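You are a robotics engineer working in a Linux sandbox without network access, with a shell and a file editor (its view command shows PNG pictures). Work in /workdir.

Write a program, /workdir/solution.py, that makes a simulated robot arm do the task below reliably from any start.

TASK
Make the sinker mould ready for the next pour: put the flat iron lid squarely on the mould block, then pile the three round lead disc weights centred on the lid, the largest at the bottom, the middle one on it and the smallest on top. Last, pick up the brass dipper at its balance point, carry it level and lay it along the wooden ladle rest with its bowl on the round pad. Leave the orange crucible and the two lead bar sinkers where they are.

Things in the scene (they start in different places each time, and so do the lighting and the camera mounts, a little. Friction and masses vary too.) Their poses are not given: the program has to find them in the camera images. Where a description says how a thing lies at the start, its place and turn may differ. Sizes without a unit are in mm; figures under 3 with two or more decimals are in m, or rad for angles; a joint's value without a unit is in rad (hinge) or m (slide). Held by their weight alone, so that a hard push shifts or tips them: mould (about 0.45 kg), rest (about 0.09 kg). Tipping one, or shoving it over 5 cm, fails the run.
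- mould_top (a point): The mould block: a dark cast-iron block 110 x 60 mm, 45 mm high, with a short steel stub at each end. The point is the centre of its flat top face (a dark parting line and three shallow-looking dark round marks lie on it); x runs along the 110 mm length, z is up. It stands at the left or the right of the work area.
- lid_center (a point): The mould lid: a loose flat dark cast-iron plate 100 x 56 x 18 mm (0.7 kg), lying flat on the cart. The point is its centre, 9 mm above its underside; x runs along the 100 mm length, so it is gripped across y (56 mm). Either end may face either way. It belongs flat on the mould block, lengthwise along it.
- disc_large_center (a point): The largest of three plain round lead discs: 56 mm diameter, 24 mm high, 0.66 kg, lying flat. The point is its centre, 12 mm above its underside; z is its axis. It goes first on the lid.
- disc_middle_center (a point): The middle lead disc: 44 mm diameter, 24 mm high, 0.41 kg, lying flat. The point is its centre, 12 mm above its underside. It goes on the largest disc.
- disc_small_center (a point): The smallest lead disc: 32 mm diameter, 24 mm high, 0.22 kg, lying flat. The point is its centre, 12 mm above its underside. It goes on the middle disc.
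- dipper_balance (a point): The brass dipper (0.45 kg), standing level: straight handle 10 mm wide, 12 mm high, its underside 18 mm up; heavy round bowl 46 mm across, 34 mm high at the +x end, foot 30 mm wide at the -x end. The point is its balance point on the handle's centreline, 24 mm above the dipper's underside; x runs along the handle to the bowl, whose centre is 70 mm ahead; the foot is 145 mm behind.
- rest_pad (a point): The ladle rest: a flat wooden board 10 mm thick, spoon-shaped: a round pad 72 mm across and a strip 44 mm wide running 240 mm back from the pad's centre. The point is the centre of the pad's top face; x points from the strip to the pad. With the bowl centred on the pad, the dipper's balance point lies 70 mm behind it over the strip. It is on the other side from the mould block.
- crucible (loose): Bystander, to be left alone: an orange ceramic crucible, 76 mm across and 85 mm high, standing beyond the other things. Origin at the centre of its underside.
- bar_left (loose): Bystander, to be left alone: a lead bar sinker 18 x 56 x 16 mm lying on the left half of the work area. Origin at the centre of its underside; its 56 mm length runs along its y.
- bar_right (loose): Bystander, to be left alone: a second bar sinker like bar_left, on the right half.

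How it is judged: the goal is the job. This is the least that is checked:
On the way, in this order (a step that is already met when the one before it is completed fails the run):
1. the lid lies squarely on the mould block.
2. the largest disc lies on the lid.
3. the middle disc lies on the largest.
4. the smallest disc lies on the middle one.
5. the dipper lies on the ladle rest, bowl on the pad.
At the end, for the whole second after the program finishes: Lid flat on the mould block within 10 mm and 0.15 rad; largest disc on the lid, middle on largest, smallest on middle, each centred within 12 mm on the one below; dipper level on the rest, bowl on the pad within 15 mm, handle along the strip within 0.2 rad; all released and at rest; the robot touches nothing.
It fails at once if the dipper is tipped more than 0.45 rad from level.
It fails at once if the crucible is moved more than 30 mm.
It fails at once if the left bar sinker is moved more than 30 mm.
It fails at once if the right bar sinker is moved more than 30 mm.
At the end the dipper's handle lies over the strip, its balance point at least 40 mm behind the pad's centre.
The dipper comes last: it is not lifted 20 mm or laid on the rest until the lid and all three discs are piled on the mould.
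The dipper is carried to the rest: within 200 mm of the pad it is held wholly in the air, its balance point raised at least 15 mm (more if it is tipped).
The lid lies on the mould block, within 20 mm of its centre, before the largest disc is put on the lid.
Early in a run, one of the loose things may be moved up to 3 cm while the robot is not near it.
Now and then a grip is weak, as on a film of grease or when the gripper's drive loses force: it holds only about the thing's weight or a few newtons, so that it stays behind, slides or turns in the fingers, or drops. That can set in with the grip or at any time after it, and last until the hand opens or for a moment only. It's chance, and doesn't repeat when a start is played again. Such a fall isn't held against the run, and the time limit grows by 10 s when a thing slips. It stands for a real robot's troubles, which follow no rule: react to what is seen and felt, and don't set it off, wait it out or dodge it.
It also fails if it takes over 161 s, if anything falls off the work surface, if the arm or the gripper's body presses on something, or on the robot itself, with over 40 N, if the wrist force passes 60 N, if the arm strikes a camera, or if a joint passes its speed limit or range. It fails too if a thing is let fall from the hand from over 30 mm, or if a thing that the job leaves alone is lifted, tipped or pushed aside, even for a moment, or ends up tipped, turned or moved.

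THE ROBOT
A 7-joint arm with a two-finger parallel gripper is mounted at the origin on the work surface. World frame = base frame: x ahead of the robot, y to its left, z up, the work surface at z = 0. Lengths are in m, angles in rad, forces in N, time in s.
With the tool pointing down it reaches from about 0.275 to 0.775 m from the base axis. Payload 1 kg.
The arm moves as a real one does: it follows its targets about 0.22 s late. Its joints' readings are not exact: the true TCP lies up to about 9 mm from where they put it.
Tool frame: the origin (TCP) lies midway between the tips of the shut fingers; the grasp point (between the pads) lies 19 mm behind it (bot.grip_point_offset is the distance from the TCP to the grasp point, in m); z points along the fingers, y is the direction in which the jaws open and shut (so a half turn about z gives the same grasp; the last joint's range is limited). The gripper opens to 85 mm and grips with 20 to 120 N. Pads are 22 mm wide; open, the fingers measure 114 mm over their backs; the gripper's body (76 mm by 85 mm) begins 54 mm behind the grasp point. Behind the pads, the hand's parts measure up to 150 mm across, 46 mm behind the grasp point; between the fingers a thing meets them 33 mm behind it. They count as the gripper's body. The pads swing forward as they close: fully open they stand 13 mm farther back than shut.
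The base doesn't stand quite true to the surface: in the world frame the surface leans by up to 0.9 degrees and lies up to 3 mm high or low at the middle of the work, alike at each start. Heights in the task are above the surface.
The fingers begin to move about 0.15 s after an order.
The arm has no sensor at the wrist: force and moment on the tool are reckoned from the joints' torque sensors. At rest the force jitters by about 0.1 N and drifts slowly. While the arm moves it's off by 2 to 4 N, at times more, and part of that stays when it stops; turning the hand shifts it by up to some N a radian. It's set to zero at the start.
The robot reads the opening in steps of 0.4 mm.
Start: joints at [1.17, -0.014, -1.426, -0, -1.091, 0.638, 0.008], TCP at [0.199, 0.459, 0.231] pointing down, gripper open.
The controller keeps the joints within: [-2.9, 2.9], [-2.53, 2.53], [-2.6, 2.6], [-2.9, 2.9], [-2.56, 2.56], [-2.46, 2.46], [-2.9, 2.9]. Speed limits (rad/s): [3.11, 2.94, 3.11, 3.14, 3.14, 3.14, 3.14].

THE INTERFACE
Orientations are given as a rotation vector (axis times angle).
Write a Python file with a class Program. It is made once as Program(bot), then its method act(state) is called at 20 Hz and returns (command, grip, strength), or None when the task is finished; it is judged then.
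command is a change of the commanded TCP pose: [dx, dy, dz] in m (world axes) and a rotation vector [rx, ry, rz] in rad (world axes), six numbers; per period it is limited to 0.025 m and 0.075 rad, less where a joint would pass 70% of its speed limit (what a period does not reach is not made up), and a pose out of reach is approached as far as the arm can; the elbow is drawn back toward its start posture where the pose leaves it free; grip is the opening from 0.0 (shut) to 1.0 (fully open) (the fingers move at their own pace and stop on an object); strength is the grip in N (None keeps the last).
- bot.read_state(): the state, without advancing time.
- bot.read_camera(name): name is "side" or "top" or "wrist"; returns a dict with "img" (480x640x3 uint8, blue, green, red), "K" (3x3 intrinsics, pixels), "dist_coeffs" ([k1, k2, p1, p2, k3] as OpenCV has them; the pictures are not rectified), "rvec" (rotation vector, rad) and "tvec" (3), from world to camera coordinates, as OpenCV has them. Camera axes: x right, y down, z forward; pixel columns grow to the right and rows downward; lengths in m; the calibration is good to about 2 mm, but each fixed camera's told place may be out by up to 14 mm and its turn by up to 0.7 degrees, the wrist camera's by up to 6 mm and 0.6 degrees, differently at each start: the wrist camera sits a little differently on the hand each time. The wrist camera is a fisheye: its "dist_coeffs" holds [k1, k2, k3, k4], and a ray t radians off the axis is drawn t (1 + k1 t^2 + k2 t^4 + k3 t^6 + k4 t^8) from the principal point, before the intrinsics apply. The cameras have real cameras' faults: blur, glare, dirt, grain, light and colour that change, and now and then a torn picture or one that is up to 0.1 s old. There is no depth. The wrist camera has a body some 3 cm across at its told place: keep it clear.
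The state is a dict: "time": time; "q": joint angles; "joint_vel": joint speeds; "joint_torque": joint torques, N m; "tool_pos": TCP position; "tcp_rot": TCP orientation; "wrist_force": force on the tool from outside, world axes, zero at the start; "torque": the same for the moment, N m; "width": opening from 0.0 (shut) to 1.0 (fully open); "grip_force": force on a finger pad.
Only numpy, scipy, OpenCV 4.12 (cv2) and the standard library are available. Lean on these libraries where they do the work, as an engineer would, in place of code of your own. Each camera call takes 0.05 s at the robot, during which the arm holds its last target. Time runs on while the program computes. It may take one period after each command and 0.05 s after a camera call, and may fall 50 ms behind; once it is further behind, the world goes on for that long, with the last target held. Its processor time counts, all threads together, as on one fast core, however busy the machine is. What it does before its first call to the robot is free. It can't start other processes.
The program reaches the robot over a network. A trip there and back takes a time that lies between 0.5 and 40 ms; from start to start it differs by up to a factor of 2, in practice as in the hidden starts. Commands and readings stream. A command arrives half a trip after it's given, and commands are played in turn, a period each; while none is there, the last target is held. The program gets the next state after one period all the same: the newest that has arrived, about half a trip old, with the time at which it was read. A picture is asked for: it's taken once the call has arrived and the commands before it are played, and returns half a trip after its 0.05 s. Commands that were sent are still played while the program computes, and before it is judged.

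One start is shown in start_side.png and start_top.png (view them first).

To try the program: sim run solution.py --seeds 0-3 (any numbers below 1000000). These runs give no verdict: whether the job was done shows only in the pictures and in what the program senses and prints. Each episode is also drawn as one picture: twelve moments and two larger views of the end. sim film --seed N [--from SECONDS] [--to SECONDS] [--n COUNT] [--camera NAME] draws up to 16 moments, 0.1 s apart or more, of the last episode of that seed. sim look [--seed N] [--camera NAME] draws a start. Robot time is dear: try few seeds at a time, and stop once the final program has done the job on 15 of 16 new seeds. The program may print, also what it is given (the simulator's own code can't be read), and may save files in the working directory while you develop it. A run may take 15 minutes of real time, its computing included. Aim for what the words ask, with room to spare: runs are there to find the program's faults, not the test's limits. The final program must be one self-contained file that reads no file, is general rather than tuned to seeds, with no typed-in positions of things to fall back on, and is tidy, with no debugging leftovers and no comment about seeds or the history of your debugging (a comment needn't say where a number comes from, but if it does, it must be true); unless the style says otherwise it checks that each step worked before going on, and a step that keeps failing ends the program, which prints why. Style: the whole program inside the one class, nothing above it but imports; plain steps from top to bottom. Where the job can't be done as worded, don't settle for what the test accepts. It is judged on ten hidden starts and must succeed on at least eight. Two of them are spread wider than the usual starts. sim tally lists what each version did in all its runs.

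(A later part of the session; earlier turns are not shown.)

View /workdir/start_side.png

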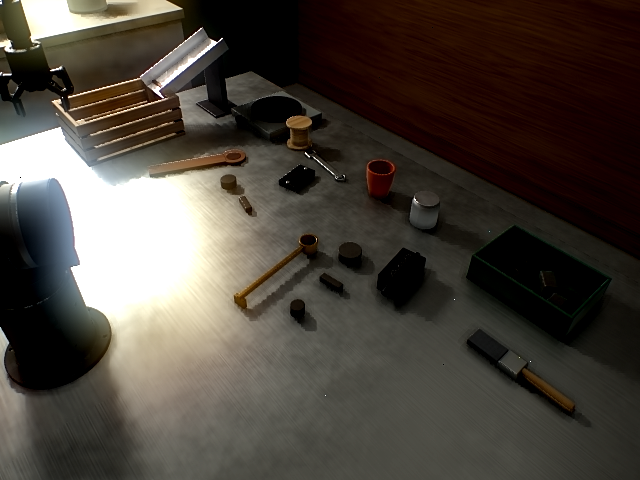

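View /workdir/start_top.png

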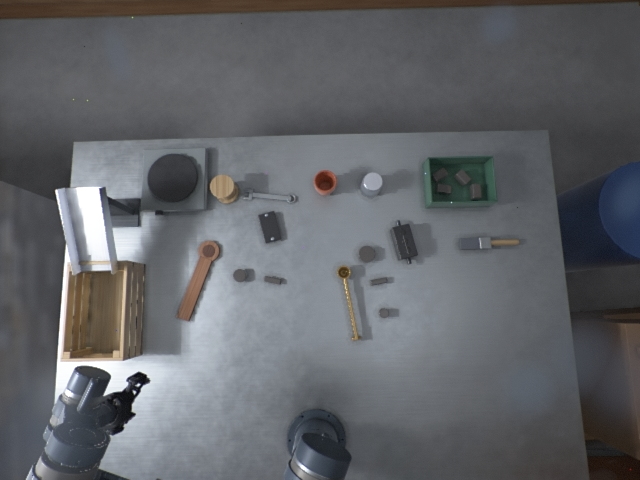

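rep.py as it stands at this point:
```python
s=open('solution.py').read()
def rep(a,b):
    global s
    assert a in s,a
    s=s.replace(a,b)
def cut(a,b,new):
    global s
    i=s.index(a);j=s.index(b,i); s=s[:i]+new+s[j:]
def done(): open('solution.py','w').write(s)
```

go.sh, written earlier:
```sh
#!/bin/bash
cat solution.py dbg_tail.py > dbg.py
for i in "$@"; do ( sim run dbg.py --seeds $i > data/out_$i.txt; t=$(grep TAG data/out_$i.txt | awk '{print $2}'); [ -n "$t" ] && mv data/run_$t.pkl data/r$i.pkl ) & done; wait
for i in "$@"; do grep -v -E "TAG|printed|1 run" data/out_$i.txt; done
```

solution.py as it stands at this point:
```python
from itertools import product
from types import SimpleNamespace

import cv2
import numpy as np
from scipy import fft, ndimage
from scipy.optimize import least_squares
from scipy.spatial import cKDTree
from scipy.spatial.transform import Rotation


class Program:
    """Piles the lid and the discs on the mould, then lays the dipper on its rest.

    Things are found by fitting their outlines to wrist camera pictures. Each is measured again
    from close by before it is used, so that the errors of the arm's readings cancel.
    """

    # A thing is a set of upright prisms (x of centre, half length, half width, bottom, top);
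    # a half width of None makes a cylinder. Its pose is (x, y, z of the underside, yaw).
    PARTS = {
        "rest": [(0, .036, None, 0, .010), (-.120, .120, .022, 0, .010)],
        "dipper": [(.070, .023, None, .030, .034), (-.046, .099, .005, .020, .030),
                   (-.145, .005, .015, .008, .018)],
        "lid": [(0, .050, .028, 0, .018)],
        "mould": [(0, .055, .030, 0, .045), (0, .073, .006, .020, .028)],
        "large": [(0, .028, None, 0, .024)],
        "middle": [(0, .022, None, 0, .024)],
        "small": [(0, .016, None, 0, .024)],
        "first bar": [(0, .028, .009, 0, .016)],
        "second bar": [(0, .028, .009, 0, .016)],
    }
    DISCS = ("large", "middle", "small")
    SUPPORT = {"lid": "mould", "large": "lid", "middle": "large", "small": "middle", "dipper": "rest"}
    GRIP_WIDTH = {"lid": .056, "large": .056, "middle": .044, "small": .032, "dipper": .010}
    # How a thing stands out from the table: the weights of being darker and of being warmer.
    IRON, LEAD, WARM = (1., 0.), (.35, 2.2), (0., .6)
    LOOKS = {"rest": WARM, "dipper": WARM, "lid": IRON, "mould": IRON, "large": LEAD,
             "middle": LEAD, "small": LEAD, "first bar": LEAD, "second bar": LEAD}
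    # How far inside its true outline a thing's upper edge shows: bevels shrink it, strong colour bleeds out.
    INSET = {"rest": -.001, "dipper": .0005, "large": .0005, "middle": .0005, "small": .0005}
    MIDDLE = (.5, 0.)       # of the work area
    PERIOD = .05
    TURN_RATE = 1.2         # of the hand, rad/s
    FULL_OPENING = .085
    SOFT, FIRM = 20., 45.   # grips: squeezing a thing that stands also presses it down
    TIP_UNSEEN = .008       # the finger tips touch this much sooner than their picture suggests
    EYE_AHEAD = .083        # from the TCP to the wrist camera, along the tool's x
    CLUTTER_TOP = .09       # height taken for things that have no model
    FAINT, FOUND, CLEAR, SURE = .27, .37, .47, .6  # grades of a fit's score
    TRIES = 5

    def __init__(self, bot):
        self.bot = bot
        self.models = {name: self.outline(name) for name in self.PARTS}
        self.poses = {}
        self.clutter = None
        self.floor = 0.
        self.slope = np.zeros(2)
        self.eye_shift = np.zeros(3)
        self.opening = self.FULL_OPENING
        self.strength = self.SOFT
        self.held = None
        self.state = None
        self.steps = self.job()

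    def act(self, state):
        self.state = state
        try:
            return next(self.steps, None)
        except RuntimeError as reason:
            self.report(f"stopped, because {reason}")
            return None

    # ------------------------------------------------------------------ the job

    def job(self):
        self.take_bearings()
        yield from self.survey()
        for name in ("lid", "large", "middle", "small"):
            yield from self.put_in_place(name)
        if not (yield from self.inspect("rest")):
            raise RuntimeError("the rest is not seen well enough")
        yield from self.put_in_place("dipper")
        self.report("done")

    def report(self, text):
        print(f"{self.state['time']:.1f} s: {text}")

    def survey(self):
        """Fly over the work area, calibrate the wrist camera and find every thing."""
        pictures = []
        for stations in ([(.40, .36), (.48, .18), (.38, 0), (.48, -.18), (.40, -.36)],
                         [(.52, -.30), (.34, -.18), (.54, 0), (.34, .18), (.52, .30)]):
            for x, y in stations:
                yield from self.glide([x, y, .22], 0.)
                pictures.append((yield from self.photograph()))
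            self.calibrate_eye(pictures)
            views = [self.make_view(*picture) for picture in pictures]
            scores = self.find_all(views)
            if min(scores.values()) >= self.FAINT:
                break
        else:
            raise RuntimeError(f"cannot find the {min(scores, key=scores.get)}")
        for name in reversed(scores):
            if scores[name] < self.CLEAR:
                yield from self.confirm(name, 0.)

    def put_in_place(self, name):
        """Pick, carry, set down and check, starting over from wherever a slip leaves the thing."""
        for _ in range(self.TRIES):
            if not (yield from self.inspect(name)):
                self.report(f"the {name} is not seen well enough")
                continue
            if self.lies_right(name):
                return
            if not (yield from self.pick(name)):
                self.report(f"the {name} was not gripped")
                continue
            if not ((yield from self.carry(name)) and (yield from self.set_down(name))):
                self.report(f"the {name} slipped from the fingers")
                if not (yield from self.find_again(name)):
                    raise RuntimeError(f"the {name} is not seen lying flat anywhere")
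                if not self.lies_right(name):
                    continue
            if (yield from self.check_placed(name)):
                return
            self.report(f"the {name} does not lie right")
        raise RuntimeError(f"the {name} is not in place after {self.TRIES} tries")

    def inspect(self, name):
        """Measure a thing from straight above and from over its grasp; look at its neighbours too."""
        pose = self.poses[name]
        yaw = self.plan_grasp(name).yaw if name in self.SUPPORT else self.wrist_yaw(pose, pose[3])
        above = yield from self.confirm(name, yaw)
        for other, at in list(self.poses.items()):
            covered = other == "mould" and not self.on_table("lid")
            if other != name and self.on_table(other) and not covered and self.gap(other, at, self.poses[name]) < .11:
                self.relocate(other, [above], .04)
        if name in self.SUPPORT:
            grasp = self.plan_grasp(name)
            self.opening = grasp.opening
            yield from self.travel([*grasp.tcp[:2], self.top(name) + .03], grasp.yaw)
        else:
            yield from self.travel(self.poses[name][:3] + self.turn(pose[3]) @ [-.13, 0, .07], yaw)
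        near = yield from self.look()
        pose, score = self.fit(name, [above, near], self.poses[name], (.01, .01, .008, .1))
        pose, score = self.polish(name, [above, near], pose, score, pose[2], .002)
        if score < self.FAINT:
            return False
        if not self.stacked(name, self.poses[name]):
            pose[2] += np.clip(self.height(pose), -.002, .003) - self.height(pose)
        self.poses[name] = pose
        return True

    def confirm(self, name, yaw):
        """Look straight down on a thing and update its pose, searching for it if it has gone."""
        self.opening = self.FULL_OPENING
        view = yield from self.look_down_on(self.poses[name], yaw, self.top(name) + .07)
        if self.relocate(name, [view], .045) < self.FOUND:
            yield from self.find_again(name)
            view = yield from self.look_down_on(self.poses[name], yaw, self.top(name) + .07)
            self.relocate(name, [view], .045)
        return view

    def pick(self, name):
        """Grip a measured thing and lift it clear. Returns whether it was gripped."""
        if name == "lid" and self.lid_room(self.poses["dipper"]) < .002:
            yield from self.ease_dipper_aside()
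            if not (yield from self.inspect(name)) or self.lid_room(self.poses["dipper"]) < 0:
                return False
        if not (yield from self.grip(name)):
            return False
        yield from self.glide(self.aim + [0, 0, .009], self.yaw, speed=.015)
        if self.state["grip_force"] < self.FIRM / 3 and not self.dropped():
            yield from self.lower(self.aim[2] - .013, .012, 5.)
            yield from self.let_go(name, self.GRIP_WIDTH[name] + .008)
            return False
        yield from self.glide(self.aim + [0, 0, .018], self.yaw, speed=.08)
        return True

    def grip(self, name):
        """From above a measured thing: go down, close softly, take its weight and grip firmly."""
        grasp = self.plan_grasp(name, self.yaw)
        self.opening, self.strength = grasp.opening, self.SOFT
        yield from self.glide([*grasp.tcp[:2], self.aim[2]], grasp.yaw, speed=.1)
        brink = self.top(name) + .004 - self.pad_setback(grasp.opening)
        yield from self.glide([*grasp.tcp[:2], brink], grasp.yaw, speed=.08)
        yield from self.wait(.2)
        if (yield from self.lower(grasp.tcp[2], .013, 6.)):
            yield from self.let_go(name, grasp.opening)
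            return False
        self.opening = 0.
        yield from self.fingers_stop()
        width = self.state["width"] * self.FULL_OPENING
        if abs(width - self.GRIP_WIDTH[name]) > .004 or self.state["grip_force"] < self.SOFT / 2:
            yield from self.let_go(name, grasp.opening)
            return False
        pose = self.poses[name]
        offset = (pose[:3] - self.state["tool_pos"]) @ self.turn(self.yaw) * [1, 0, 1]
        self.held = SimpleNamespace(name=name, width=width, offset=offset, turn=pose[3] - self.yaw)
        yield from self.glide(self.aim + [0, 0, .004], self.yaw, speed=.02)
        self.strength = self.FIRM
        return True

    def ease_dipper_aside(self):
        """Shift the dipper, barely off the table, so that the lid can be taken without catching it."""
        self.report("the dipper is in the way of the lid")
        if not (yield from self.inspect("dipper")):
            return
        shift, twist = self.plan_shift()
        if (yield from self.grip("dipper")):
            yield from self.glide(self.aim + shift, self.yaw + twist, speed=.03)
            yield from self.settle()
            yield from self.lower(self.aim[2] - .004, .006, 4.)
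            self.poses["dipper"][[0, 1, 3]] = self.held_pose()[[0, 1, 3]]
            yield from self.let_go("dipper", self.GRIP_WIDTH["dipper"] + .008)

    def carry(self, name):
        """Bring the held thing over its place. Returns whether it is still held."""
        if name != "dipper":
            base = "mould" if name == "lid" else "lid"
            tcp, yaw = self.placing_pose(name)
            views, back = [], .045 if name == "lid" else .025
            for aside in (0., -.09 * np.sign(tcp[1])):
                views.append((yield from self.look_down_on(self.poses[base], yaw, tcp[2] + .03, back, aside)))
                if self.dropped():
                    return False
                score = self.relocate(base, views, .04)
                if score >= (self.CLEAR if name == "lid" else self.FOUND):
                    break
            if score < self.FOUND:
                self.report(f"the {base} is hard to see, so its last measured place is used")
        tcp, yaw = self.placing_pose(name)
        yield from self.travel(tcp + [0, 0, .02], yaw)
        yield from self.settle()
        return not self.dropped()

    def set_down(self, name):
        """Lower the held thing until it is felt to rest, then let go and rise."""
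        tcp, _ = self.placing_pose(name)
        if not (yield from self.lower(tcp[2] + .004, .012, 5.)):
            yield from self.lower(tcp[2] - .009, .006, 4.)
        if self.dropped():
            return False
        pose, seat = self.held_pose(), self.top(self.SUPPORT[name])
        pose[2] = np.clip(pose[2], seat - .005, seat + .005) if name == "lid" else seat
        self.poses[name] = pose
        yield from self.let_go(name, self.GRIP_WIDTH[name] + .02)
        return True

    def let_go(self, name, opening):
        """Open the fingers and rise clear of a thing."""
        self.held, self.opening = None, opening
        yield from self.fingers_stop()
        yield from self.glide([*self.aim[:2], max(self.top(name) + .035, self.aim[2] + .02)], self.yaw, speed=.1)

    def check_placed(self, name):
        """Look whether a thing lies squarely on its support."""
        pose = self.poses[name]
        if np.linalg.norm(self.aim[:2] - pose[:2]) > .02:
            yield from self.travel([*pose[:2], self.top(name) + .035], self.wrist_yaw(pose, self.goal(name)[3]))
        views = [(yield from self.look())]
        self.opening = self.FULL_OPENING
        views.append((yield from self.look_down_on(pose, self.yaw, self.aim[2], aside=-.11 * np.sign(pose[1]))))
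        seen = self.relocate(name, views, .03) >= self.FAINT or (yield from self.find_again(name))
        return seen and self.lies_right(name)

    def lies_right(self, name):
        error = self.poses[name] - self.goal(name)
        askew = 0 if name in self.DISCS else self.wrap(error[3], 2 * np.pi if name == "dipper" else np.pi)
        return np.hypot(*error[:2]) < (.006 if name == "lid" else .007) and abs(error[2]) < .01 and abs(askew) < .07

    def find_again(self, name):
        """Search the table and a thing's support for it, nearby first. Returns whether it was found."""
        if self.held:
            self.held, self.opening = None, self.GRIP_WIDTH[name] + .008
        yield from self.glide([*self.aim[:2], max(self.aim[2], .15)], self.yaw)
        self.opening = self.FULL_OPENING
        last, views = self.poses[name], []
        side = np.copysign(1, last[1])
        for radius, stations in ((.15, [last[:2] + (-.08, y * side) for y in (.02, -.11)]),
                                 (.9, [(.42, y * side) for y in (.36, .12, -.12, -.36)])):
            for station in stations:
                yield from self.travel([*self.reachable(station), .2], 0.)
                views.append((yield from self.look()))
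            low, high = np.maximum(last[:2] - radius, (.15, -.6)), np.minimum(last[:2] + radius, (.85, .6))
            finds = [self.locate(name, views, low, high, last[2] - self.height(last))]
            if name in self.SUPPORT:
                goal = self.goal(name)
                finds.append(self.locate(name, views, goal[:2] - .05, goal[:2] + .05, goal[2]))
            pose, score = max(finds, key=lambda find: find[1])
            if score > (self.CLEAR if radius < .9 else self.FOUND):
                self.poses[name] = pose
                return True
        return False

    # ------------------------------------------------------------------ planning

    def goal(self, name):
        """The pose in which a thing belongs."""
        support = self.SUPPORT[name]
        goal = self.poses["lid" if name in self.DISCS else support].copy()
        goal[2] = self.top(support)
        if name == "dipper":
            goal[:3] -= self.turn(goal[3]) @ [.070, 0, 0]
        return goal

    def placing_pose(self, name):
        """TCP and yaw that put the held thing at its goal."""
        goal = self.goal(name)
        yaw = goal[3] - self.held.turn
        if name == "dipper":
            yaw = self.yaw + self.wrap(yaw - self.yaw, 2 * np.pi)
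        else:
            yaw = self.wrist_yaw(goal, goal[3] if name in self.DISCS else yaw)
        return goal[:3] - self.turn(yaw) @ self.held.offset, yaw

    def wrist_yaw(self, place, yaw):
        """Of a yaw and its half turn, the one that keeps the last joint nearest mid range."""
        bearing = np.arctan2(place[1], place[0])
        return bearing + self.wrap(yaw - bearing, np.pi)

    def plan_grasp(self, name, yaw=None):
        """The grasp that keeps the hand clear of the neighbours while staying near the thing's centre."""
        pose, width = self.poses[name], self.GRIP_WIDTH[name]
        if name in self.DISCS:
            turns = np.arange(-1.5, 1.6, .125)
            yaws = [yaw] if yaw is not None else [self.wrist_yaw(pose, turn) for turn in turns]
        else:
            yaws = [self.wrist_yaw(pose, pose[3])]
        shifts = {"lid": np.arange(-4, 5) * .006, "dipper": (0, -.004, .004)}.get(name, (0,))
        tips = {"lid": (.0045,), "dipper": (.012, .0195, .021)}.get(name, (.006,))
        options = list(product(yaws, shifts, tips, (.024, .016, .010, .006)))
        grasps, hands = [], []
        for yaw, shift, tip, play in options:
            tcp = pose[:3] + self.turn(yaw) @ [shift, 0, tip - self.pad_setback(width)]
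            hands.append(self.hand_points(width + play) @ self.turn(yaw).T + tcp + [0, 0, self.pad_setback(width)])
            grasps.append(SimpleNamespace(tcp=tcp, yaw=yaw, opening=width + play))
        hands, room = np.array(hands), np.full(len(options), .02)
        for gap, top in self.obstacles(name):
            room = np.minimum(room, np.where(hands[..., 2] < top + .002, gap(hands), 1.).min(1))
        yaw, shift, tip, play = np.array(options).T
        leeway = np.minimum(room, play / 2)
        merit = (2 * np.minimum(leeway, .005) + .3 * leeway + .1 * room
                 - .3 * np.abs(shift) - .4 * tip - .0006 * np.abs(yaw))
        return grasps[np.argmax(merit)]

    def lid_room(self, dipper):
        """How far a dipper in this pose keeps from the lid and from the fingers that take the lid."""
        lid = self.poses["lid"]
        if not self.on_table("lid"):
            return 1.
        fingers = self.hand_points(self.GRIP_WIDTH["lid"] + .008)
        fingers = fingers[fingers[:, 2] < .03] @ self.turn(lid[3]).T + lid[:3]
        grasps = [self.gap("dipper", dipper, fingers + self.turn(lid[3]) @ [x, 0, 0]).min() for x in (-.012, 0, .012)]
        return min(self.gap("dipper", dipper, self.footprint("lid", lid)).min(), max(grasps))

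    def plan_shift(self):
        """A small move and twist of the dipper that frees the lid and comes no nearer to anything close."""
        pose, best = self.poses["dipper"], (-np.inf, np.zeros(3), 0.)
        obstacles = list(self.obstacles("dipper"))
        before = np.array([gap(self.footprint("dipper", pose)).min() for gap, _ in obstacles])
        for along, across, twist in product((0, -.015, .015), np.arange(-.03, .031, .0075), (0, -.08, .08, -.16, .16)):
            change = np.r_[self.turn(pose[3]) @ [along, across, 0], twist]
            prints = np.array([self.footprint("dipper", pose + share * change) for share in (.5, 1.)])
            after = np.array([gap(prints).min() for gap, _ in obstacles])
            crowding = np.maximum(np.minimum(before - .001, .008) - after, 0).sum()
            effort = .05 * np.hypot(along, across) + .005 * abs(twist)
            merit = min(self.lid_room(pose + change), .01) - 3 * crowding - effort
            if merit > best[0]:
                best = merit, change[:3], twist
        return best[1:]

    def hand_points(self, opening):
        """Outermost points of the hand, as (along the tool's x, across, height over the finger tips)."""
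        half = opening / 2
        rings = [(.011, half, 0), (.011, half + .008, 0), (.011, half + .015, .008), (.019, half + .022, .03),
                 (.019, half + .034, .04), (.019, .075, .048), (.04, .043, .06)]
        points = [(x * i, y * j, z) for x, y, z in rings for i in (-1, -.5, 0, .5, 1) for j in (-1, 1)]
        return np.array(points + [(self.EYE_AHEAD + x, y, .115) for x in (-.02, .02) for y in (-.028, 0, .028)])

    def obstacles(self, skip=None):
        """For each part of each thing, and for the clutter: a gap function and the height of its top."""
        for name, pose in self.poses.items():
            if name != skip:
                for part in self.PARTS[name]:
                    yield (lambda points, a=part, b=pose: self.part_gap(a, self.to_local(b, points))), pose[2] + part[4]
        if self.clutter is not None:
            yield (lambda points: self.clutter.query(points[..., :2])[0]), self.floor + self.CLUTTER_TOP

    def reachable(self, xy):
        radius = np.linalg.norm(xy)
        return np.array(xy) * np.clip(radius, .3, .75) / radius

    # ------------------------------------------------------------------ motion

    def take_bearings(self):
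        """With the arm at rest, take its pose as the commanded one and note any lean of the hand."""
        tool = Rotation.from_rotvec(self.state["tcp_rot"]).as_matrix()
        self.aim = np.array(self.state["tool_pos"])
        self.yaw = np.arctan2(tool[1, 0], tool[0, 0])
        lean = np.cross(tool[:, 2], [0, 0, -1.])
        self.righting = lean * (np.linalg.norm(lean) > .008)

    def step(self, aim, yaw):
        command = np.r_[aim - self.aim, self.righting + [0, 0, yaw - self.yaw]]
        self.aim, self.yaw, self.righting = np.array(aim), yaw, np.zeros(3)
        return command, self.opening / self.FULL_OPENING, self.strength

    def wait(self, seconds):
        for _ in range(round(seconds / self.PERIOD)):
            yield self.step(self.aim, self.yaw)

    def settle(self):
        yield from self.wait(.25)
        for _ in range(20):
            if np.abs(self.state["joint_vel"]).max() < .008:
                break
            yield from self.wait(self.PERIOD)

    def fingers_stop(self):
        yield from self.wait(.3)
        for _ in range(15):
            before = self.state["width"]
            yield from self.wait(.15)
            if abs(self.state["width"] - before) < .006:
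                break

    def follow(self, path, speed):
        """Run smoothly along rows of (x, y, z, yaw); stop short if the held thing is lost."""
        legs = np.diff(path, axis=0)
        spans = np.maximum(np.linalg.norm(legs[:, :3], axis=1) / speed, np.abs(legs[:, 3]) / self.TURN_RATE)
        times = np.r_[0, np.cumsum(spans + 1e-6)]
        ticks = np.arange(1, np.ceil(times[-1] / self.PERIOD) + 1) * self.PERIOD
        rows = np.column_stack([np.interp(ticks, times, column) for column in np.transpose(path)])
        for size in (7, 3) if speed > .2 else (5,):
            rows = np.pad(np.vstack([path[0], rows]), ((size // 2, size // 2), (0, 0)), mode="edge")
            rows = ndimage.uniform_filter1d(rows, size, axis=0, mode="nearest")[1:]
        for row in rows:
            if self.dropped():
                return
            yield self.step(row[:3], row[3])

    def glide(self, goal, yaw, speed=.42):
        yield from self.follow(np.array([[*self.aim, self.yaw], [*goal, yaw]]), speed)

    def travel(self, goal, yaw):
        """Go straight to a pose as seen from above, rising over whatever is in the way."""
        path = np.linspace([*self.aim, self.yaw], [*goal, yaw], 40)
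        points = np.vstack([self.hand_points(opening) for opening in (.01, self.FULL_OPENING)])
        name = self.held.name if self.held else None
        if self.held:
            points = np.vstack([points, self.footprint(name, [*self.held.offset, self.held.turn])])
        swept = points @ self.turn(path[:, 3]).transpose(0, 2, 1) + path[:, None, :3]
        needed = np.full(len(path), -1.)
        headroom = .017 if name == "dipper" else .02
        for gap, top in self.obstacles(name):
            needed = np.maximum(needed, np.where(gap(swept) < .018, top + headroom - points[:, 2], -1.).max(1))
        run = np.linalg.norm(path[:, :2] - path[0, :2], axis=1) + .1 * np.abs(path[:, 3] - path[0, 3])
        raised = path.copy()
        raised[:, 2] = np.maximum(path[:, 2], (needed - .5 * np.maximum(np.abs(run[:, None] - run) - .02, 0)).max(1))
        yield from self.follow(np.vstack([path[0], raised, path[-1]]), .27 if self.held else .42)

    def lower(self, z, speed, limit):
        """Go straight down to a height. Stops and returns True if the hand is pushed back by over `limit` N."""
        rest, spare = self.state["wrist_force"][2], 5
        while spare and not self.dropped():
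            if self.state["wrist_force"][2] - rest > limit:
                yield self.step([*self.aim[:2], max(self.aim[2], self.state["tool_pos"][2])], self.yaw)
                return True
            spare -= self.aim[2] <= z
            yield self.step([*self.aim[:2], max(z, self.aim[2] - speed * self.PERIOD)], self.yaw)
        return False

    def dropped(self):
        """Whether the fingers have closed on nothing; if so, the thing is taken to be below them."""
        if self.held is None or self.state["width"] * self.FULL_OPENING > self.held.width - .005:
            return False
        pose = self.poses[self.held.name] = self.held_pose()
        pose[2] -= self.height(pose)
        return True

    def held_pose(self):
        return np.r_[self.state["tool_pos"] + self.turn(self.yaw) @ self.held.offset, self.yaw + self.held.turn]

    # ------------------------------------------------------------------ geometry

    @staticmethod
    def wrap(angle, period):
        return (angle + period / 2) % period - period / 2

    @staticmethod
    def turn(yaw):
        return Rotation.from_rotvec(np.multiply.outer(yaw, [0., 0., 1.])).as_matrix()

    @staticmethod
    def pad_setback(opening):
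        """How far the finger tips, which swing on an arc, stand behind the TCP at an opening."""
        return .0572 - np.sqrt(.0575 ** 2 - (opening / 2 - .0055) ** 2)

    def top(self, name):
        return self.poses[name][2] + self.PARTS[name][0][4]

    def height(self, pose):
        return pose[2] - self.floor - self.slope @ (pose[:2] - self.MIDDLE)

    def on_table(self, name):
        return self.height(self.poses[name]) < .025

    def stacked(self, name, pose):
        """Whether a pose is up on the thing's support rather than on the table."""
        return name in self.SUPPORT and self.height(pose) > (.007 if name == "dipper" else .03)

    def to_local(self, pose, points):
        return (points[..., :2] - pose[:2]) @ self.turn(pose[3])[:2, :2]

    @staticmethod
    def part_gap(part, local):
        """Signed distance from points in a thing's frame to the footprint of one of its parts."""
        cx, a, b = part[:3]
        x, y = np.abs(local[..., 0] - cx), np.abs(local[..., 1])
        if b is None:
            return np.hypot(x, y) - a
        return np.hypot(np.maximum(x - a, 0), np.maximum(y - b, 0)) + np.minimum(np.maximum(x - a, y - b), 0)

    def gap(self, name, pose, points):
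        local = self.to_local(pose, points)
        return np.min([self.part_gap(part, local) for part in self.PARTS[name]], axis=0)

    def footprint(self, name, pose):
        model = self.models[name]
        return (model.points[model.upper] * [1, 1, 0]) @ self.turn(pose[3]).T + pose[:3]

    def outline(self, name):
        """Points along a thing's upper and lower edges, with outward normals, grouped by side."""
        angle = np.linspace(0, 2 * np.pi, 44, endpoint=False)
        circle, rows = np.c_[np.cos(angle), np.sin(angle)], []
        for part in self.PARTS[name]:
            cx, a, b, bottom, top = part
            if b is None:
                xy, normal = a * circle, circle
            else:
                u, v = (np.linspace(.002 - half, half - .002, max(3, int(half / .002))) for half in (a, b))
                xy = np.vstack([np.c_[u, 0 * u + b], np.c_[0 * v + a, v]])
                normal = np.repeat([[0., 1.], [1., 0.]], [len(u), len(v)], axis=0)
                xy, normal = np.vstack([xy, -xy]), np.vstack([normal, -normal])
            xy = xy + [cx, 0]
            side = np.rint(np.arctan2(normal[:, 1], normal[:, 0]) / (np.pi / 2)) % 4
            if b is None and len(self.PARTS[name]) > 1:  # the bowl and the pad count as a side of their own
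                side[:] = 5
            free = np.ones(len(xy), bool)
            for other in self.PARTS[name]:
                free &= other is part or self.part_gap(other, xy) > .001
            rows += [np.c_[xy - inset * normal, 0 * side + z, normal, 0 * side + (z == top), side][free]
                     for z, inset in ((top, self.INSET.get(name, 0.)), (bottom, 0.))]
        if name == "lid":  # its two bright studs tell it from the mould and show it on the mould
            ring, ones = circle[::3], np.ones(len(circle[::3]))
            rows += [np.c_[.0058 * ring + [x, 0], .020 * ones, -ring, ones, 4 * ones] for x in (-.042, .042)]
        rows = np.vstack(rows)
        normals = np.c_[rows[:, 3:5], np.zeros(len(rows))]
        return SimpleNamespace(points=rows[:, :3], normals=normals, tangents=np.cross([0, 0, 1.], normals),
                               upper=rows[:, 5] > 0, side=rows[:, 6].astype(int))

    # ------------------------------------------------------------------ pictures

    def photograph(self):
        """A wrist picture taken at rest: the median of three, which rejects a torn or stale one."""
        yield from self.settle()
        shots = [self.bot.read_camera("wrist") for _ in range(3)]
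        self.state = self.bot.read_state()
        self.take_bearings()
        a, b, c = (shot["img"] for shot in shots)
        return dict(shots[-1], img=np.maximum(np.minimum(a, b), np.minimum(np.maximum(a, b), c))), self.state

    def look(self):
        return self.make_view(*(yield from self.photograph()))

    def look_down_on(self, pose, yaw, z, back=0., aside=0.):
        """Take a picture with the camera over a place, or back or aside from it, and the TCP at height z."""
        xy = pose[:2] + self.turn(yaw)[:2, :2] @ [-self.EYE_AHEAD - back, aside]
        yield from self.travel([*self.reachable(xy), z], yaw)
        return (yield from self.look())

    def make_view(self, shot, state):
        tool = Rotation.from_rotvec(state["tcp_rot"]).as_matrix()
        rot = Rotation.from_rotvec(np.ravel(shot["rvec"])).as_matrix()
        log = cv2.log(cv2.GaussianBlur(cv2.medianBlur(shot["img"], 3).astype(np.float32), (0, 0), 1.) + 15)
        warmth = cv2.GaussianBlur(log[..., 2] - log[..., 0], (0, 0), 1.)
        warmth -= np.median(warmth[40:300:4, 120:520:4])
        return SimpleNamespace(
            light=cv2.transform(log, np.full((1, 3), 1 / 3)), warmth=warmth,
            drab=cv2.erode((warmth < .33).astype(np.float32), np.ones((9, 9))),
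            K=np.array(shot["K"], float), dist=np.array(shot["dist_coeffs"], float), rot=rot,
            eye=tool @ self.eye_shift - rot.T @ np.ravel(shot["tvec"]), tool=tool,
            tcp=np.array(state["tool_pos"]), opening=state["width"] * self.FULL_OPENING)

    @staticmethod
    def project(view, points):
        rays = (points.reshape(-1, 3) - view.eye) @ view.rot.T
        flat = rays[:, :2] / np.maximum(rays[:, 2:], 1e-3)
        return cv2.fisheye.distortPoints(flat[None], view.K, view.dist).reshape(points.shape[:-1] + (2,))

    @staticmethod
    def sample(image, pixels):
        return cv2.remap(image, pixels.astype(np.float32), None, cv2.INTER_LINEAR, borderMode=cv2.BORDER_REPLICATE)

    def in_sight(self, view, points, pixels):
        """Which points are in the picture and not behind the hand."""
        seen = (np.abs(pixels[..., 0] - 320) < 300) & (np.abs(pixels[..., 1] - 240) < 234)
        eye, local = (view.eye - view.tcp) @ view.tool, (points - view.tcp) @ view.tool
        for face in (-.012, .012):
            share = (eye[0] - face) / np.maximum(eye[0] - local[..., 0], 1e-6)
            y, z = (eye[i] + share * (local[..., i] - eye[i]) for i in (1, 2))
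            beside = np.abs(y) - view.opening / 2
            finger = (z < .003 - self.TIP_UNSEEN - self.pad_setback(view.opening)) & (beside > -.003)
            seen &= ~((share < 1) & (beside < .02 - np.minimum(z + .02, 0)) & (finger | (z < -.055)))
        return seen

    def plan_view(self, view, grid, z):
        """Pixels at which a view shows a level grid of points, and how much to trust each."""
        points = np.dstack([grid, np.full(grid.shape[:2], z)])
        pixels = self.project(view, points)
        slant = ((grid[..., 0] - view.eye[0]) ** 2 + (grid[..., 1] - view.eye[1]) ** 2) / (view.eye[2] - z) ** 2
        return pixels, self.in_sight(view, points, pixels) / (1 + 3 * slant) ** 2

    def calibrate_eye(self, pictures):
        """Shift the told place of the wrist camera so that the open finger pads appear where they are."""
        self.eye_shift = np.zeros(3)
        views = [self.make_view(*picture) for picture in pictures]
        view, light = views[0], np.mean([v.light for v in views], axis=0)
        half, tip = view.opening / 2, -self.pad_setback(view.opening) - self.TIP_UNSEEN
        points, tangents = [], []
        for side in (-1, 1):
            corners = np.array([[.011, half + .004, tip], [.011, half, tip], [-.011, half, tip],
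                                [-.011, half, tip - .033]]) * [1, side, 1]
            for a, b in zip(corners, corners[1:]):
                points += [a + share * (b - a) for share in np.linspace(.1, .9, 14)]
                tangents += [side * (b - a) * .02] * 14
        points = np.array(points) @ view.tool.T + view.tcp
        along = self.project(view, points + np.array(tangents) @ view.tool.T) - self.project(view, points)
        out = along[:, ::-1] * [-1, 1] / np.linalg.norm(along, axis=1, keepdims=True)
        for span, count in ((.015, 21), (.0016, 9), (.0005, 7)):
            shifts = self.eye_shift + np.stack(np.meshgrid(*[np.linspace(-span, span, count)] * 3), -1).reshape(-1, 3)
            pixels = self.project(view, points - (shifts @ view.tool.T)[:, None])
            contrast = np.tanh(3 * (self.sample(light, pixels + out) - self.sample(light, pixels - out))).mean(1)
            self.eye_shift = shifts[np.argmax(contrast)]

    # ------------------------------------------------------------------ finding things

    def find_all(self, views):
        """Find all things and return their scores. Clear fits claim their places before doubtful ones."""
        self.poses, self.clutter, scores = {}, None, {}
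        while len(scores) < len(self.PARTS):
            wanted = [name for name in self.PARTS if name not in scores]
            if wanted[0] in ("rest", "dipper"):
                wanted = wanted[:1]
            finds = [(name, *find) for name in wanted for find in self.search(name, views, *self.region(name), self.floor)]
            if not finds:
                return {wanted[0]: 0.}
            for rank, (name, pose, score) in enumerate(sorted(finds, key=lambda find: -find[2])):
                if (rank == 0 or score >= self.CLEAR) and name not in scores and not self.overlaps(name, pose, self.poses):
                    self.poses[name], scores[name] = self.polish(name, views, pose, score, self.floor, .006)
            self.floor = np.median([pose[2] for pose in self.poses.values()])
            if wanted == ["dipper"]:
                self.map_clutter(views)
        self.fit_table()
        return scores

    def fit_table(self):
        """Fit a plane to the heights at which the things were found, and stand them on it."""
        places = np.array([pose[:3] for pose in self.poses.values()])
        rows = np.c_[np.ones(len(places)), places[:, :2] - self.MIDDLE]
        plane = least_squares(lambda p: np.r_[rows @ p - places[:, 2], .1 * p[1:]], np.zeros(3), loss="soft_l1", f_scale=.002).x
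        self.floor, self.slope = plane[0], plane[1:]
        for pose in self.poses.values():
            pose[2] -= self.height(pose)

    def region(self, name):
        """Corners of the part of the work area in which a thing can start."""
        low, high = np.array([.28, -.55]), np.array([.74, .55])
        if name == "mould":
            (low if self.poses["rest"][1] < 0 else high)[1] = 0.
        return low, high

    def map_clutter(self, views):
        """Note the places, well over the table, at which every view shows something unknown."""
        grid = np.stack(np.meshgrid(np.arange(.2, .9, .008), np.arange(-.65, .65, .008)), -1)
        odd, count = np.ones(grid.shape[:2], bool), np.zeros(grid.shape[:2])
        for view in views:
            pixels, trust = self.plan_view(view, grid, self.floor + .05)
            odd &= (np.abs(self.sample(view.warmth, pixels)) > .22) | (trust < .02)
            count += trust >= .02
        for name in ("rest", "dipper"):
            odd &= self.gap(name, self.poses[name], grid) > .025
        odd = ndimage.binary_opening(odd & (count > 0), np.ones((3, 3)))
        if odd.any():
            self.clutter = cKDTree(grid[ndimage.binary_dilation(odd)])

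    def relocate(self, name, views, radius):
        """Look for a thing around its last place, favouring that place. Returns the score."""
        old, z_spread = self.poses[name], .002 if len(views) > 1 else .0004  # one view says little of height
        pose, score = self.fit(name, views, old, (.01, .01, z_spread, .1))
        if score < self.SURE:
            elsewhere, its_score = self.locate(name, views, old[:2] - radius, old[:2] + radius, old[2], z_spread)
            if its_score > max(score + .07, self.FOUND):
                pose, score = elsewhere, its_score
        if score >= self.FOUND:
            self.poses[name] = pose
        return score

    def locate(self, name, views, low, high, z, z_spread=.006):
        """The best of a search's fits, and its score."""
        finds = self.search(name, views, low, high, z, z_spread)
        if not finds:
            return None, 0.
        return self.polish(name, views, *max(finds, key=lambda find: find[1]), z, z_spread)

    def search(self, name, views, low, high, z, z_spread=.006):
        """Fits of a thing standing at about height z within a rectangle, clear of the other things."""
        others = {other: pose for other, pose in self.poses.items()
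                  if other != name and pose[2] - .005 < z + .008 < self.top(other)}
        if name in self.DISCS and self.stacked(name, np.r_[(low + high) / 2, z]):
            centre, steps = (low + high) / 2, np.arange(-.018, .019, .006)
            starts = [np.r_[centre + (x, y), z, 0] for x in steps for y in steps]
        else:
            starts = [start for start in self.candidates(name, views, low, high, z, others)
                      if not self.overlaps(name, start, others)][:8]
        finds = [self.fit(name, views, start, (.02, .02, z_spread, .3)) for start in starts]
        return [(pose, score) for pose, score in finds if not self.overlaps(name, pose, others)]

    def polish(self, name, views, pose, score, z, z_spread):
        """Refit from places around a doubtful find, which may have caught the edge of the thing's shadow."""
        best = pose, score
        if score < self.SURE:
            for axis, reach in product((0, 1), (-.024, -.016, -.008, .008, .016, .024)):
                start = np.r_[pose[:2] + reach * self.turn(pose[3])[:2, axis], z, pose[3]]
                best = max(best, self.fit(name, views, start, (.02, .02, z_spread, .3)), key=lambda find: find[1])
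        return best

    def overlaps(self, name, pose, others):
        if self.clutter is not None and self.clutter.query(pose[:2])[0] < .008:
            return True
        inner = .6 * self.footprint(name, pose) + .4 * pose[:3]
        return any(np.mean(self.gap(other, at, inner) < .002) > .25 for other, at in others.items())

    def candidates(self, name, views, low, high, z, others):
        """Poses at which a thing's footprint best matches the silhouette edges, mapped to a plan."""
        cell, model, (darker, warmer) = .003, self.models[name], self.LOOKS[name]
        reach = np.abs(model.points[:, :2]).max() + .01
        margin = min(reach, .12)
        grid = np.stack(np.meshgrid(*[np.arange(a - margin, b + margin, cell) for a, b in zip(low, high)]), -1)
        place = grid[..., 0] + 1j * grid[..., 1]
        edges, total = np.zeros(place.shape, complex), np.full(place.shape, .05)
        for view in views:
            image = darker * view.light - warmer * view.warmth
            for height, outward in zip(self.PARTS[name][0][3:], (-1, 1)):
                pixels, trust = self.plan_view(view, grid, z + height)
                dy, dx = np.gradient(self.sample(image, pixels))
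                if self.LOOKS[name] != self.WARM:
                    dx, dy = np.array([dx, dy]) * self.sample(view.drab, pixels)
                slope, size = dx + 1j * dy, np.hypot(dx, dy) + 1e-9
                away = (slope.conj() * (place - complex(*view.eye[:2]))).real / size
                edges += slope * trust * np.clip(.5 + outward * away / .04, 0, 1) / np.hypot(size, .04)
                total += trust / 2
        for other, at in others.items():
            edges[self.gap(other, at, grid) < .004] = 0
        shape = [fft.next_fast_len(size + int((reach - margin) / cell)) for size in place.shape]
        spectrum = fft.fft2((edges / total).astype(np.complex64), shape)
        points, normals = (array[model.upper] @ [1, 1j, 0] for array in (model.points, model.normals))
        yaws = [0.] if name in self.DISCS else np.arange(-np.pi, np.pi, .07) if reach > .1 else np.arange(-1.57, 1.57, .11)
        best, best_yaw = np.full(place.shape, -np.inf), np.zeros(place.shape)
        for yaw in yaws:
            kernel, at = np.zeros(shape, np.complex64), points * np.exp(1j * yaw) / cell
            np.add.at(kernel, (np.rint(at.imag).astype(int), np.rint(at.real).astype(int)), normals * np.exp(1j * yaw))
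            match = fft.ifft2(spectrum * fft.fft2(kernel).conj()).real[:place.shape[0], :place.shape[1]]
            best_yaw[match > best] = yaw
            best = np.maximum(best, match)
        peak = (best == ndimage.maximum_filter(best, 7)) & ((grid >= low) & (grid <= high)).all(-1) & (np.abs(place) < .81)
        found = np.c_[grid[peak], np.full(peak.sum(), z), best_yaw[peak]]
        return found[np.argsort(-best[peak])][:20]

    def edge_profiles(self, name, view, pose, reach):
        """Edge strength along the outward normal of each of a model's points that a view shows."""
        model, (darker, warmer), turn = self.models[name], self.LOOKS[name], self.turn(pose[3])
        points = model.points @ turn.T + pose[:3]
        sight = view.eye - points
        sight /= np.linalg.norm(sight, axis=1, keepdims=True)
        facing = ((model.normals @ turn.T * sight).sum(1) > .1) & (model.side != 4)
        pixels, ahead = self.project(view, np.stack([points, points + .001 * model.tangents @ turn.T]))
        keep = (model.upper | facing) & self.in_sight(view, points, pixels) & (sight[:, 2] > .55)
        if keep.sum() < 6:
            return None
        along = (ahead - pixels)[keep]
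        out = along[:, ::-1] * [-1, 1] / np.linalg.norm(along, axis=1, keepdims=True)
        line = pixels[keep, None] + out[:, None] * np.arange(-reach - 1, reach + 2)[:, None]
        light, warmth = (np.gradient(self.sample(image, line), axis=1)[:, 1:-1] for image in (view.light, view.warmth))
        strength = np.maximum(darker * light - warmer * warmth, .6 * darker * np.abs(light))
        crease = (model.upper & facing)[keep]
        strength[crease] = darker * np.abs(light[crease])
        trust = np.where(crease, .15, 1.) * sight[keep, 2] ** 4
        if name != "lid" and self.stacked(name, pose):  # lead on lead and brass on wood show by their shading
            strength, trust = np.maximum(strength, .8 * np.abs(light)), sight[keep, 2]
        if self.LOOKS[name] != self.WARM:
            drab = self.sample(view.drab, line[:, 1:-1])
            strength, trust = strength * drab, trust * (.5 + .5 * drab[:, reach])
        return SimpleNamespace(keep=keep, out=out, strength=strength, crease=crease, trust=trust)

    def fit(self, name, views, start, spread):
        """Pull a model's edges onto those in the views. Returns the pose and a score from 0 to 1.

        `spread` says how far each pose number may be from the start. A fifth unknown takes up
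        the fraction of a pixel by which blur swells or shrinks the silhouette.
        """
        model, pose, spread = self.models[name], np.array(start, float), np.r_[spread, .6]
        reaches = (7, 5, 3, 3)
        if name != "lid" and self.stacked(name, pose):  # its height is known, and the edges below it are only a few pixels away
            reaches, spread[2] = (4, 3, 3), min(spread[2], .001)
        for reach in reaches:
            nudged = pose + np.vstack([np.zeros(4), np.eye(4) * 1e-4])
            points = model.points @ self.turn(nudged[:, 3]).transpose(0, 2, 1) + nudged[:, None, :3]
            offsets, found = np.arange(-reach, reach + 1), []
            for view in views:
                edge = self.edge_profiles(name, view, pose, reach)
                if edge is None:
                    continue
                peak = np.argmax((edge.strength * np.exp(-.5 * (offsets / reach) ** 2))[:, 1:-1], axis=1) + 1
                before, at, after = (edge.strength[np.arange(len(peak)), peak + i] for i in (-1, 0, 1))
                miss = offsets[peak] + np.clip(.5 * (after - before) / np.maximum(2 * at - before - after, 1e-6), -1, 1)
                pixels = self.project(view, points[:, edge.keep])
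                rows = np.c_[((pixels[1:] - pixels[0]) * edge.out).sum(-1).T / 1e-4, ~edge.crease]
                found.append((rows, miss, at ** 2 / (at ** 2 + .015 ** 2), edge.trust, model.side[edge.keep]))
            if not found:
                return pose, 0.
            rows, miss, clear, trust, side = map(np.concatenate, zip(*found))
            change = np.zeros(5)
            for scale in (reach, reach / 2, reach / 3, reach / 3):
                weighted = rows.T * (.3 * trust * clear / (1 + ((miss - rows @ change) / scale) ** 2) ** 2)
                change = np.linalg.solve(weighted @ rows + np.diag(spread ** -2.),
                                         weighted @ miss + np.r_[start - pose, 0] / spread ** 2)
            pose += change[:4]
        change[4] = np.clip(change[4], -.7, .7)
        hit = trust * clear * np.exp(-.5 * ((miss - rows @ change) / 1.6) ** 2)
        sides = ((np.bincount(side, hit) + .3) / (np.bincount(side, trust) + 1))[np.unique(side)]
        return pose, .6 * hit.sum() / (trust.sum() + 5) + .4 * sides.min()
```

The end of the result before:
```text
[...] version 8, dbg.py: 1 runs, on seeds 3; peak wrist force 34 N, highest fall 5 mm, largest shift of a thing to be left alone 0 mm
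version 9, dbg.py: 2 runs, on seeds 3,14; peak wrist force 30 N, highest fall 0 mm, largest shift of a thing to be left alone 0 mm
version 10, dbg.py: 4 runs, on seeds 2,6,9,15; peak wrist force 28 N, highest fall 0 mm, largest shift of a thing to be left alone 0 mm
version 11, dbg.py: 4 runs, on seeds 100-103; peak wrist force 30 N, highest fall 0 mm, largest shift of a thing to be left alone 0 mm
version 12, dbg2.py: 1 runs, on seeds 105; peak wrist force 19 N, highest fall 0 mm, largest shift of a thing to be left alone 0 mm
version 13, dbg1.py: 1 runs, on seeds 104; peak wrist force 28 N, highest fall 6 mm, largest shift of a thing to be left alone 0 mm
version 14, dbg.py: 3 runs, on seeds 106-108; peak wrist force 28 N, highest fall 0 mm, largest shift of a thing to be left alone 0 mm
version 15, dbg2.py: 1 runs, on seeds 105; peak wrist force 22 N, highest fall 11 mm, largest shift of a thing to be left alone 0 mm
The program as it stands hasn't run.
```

```bash
cd /workdir && cp solution.py solution_pre_tidy.bak && python3 - <<'E'
from rep import *
rep('''            finds = [(name, *find) for name in wanted for find in self.search(name, views, *self.region(name), self.floor)]
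''','''            finds = [(name, *find) for name in wanted
                     for find in self.search(name, views, *self.region(name), self.floor)]
''')
rep('''                if (rank == 0 or score >= self.CLEAR) and name not in scores and not self.overlaps(name, pose, self.poses):
''','''                convincing = rank == 0 or score >= self.CLEAR
                if convincing and name not in scores and not self.overlaps(name, pose, self.poses):
''')
rep('''        plane = least_squares(lambda p: np.r_[rows @ p - places[:, 2], .1 * p[1:]], np.zeros(3), loss="soft_l1", f_scale=.002).x
''','''        plane = least_squares(lambda p: np.r_[rows @ p - places[:, 2], .1 * p[1:]], np.zeros(3),
                              loss="soft_l1", f_scale=.002).x
''')
rep('''        yaws = [0.] if name in self.DISCS else np.arange(-np.pi, np.pi, .07) if reach > .1 else np.arange(-1.57, 1.57, .11)
''','''        if name in self.DISCS:
            yaws = [0.]
        elif name in ("rest", "dipper"):
            yaws = np.arange(-np.pi, np.pi, .07)
        else:
            yaws = np.arange(-1.57, 1.57, .11)
''')
rep('''        peak = (best == ndimage.maximum_filter(best, 7)) & ((grid >= low) & (grid <= high)).all(-1) & (np.abs(place) < .81)
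''','''        allowed = ((grid >= low) & (grid <= high)).all(-1) & (np.abs(place) < .81)
        peak = allowed & (best == ndimage.maximum_filter(best, 7))
''')
rep('''        if name != "lid" and self.stacked(name, pose):  # its height is known, and the edges below it are only a few pixels away
''','''        if name != "lid" and self.stacked(name, pose):  # its height is known, and its support's edges are close by
''')
rep('''    MIDDLE = (.5, 0.)       # of the work area
''','''    STUDS, ROUND_END = 4, 5  # groups of outline points, after the four sides
    MIDDLE = (.5, 0.)       # of the work area
''')
rep('''            if b is None and len(self.PARTS[name]) > 1:  # the bowl and the pad count as a side of their own
                side[:] = 5
''','''            if b is None and len(self.PARTS[name]) > 1:
                side[:] = self.ROUND_END
''')
rep('''            rows += [np.c_[.0058 * ring + [x, 0], .020 * ones, -ring, ones, 4 * ones] for x in (-.042, .042)]''',
'''            rows += [np.c_[.0058 * ring + [x, 0], .020 * ones, -ring, ones, self.STUDS * ones] for x in (-.042, .042)]''')
rep("(model.side != 4)","(model.side != self.STUDS)")
old='''    def lies_right(self, name):
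        error = self.poses[name] - self.goal(name)
        askew = 0 if name in self.DISCS else self.wrap(error[3], 2 * np.pi if name == "dipper" else np.pi)
        return np.hypot(*error[:2]) < (.006 if name == "lid" else .007) and abs(error[2]) < .01 and abs(askew) < .07

'''
rep(old,'')
rep('''    def placing_pose(self, name):''',old.replace('name):\n','name):\n        """Whether a thing, as last measured, is at its goal."""\n',1)+'''    def placing_pose(self, name):''')
rep('''    def reachable(self, xy):
''','''    @staticmethod
    def reachable(xy):
        """The nearest place that is well within the arm's reach."""
''')
rep('''    def step(self, aim, yaw):
''','''    def step(self, aim, yaw):
        """One period's command, which moves the commanded pose to `aim` and `yaw`."""
''')
rep('''    def height(self, pose):
''','''    def height(self, pose):
        """Of a pose over the table."""
''')
rep('''    def make_view(self, shot, state):
''','''    def make_view(self, shot, state):
        """A picture as log brightness and red-over-blue warmth, with the camera's and the hand's poses."""
''')
rep('''    def overlaps(self, name, pose, others):
''','''    def overlaps(self, name, pose, others):
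        """Whether a pose would put a thing where the clutter or another thing is."""
''')
done()
E
awk 'length>120{print FILENAME": "FNR}' solution.py; python3 -m pyflakes solution.py 2>&1 | head; python3 -c "import solution"; ./go.sh 200 201 202 203
```

```text
seed 200: ran (114.32 s, 5.6 s of it while the program computed)
  peaks (forces smoothed over 0.04 s; joint_speed as a share of its limit): {'wrist_N': 27.9, 'joint_speed': 0.58}
    113.0 s: done
seed 200 drawn, picture: /workdir/pics/film_32_200.png
seed 201: ran (121.69 s, 4.9 s of it while the program computed)
  peaks (forces smoothed over 0.04 s; joint_speed as a share of its limit): {'wrist_N': 24.63, 'joint_speed': 0.33}
    80.3 s: the small was not gripped
    120.4 s: done
seed 201 drawn, picture: /workdir/pics/film_34_201.png
seed 202: ran (109.16 s, 3.34 s of it while the program computed)
  peaks (forces smoothed over 0.04 s; joint_speed as a share of its limit): {'wrist_N': 27.98, 'joint_speed': 0.37}
    107.8 s: done
seed 202 drawn, picture: /workdir/pics/film_35_202.png
seed 203: ran (113.42 s, 3.73 s of it while the program computed)
  peaks (forces smoothed over 0.04 s; joint_speed as a share of its limit): {'wrist_N': 28.76, 'joint_speed': 0.64}
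    112.1 s: done
seed 203 drawn, picture: /workdir/pics/film_33_203.png
```

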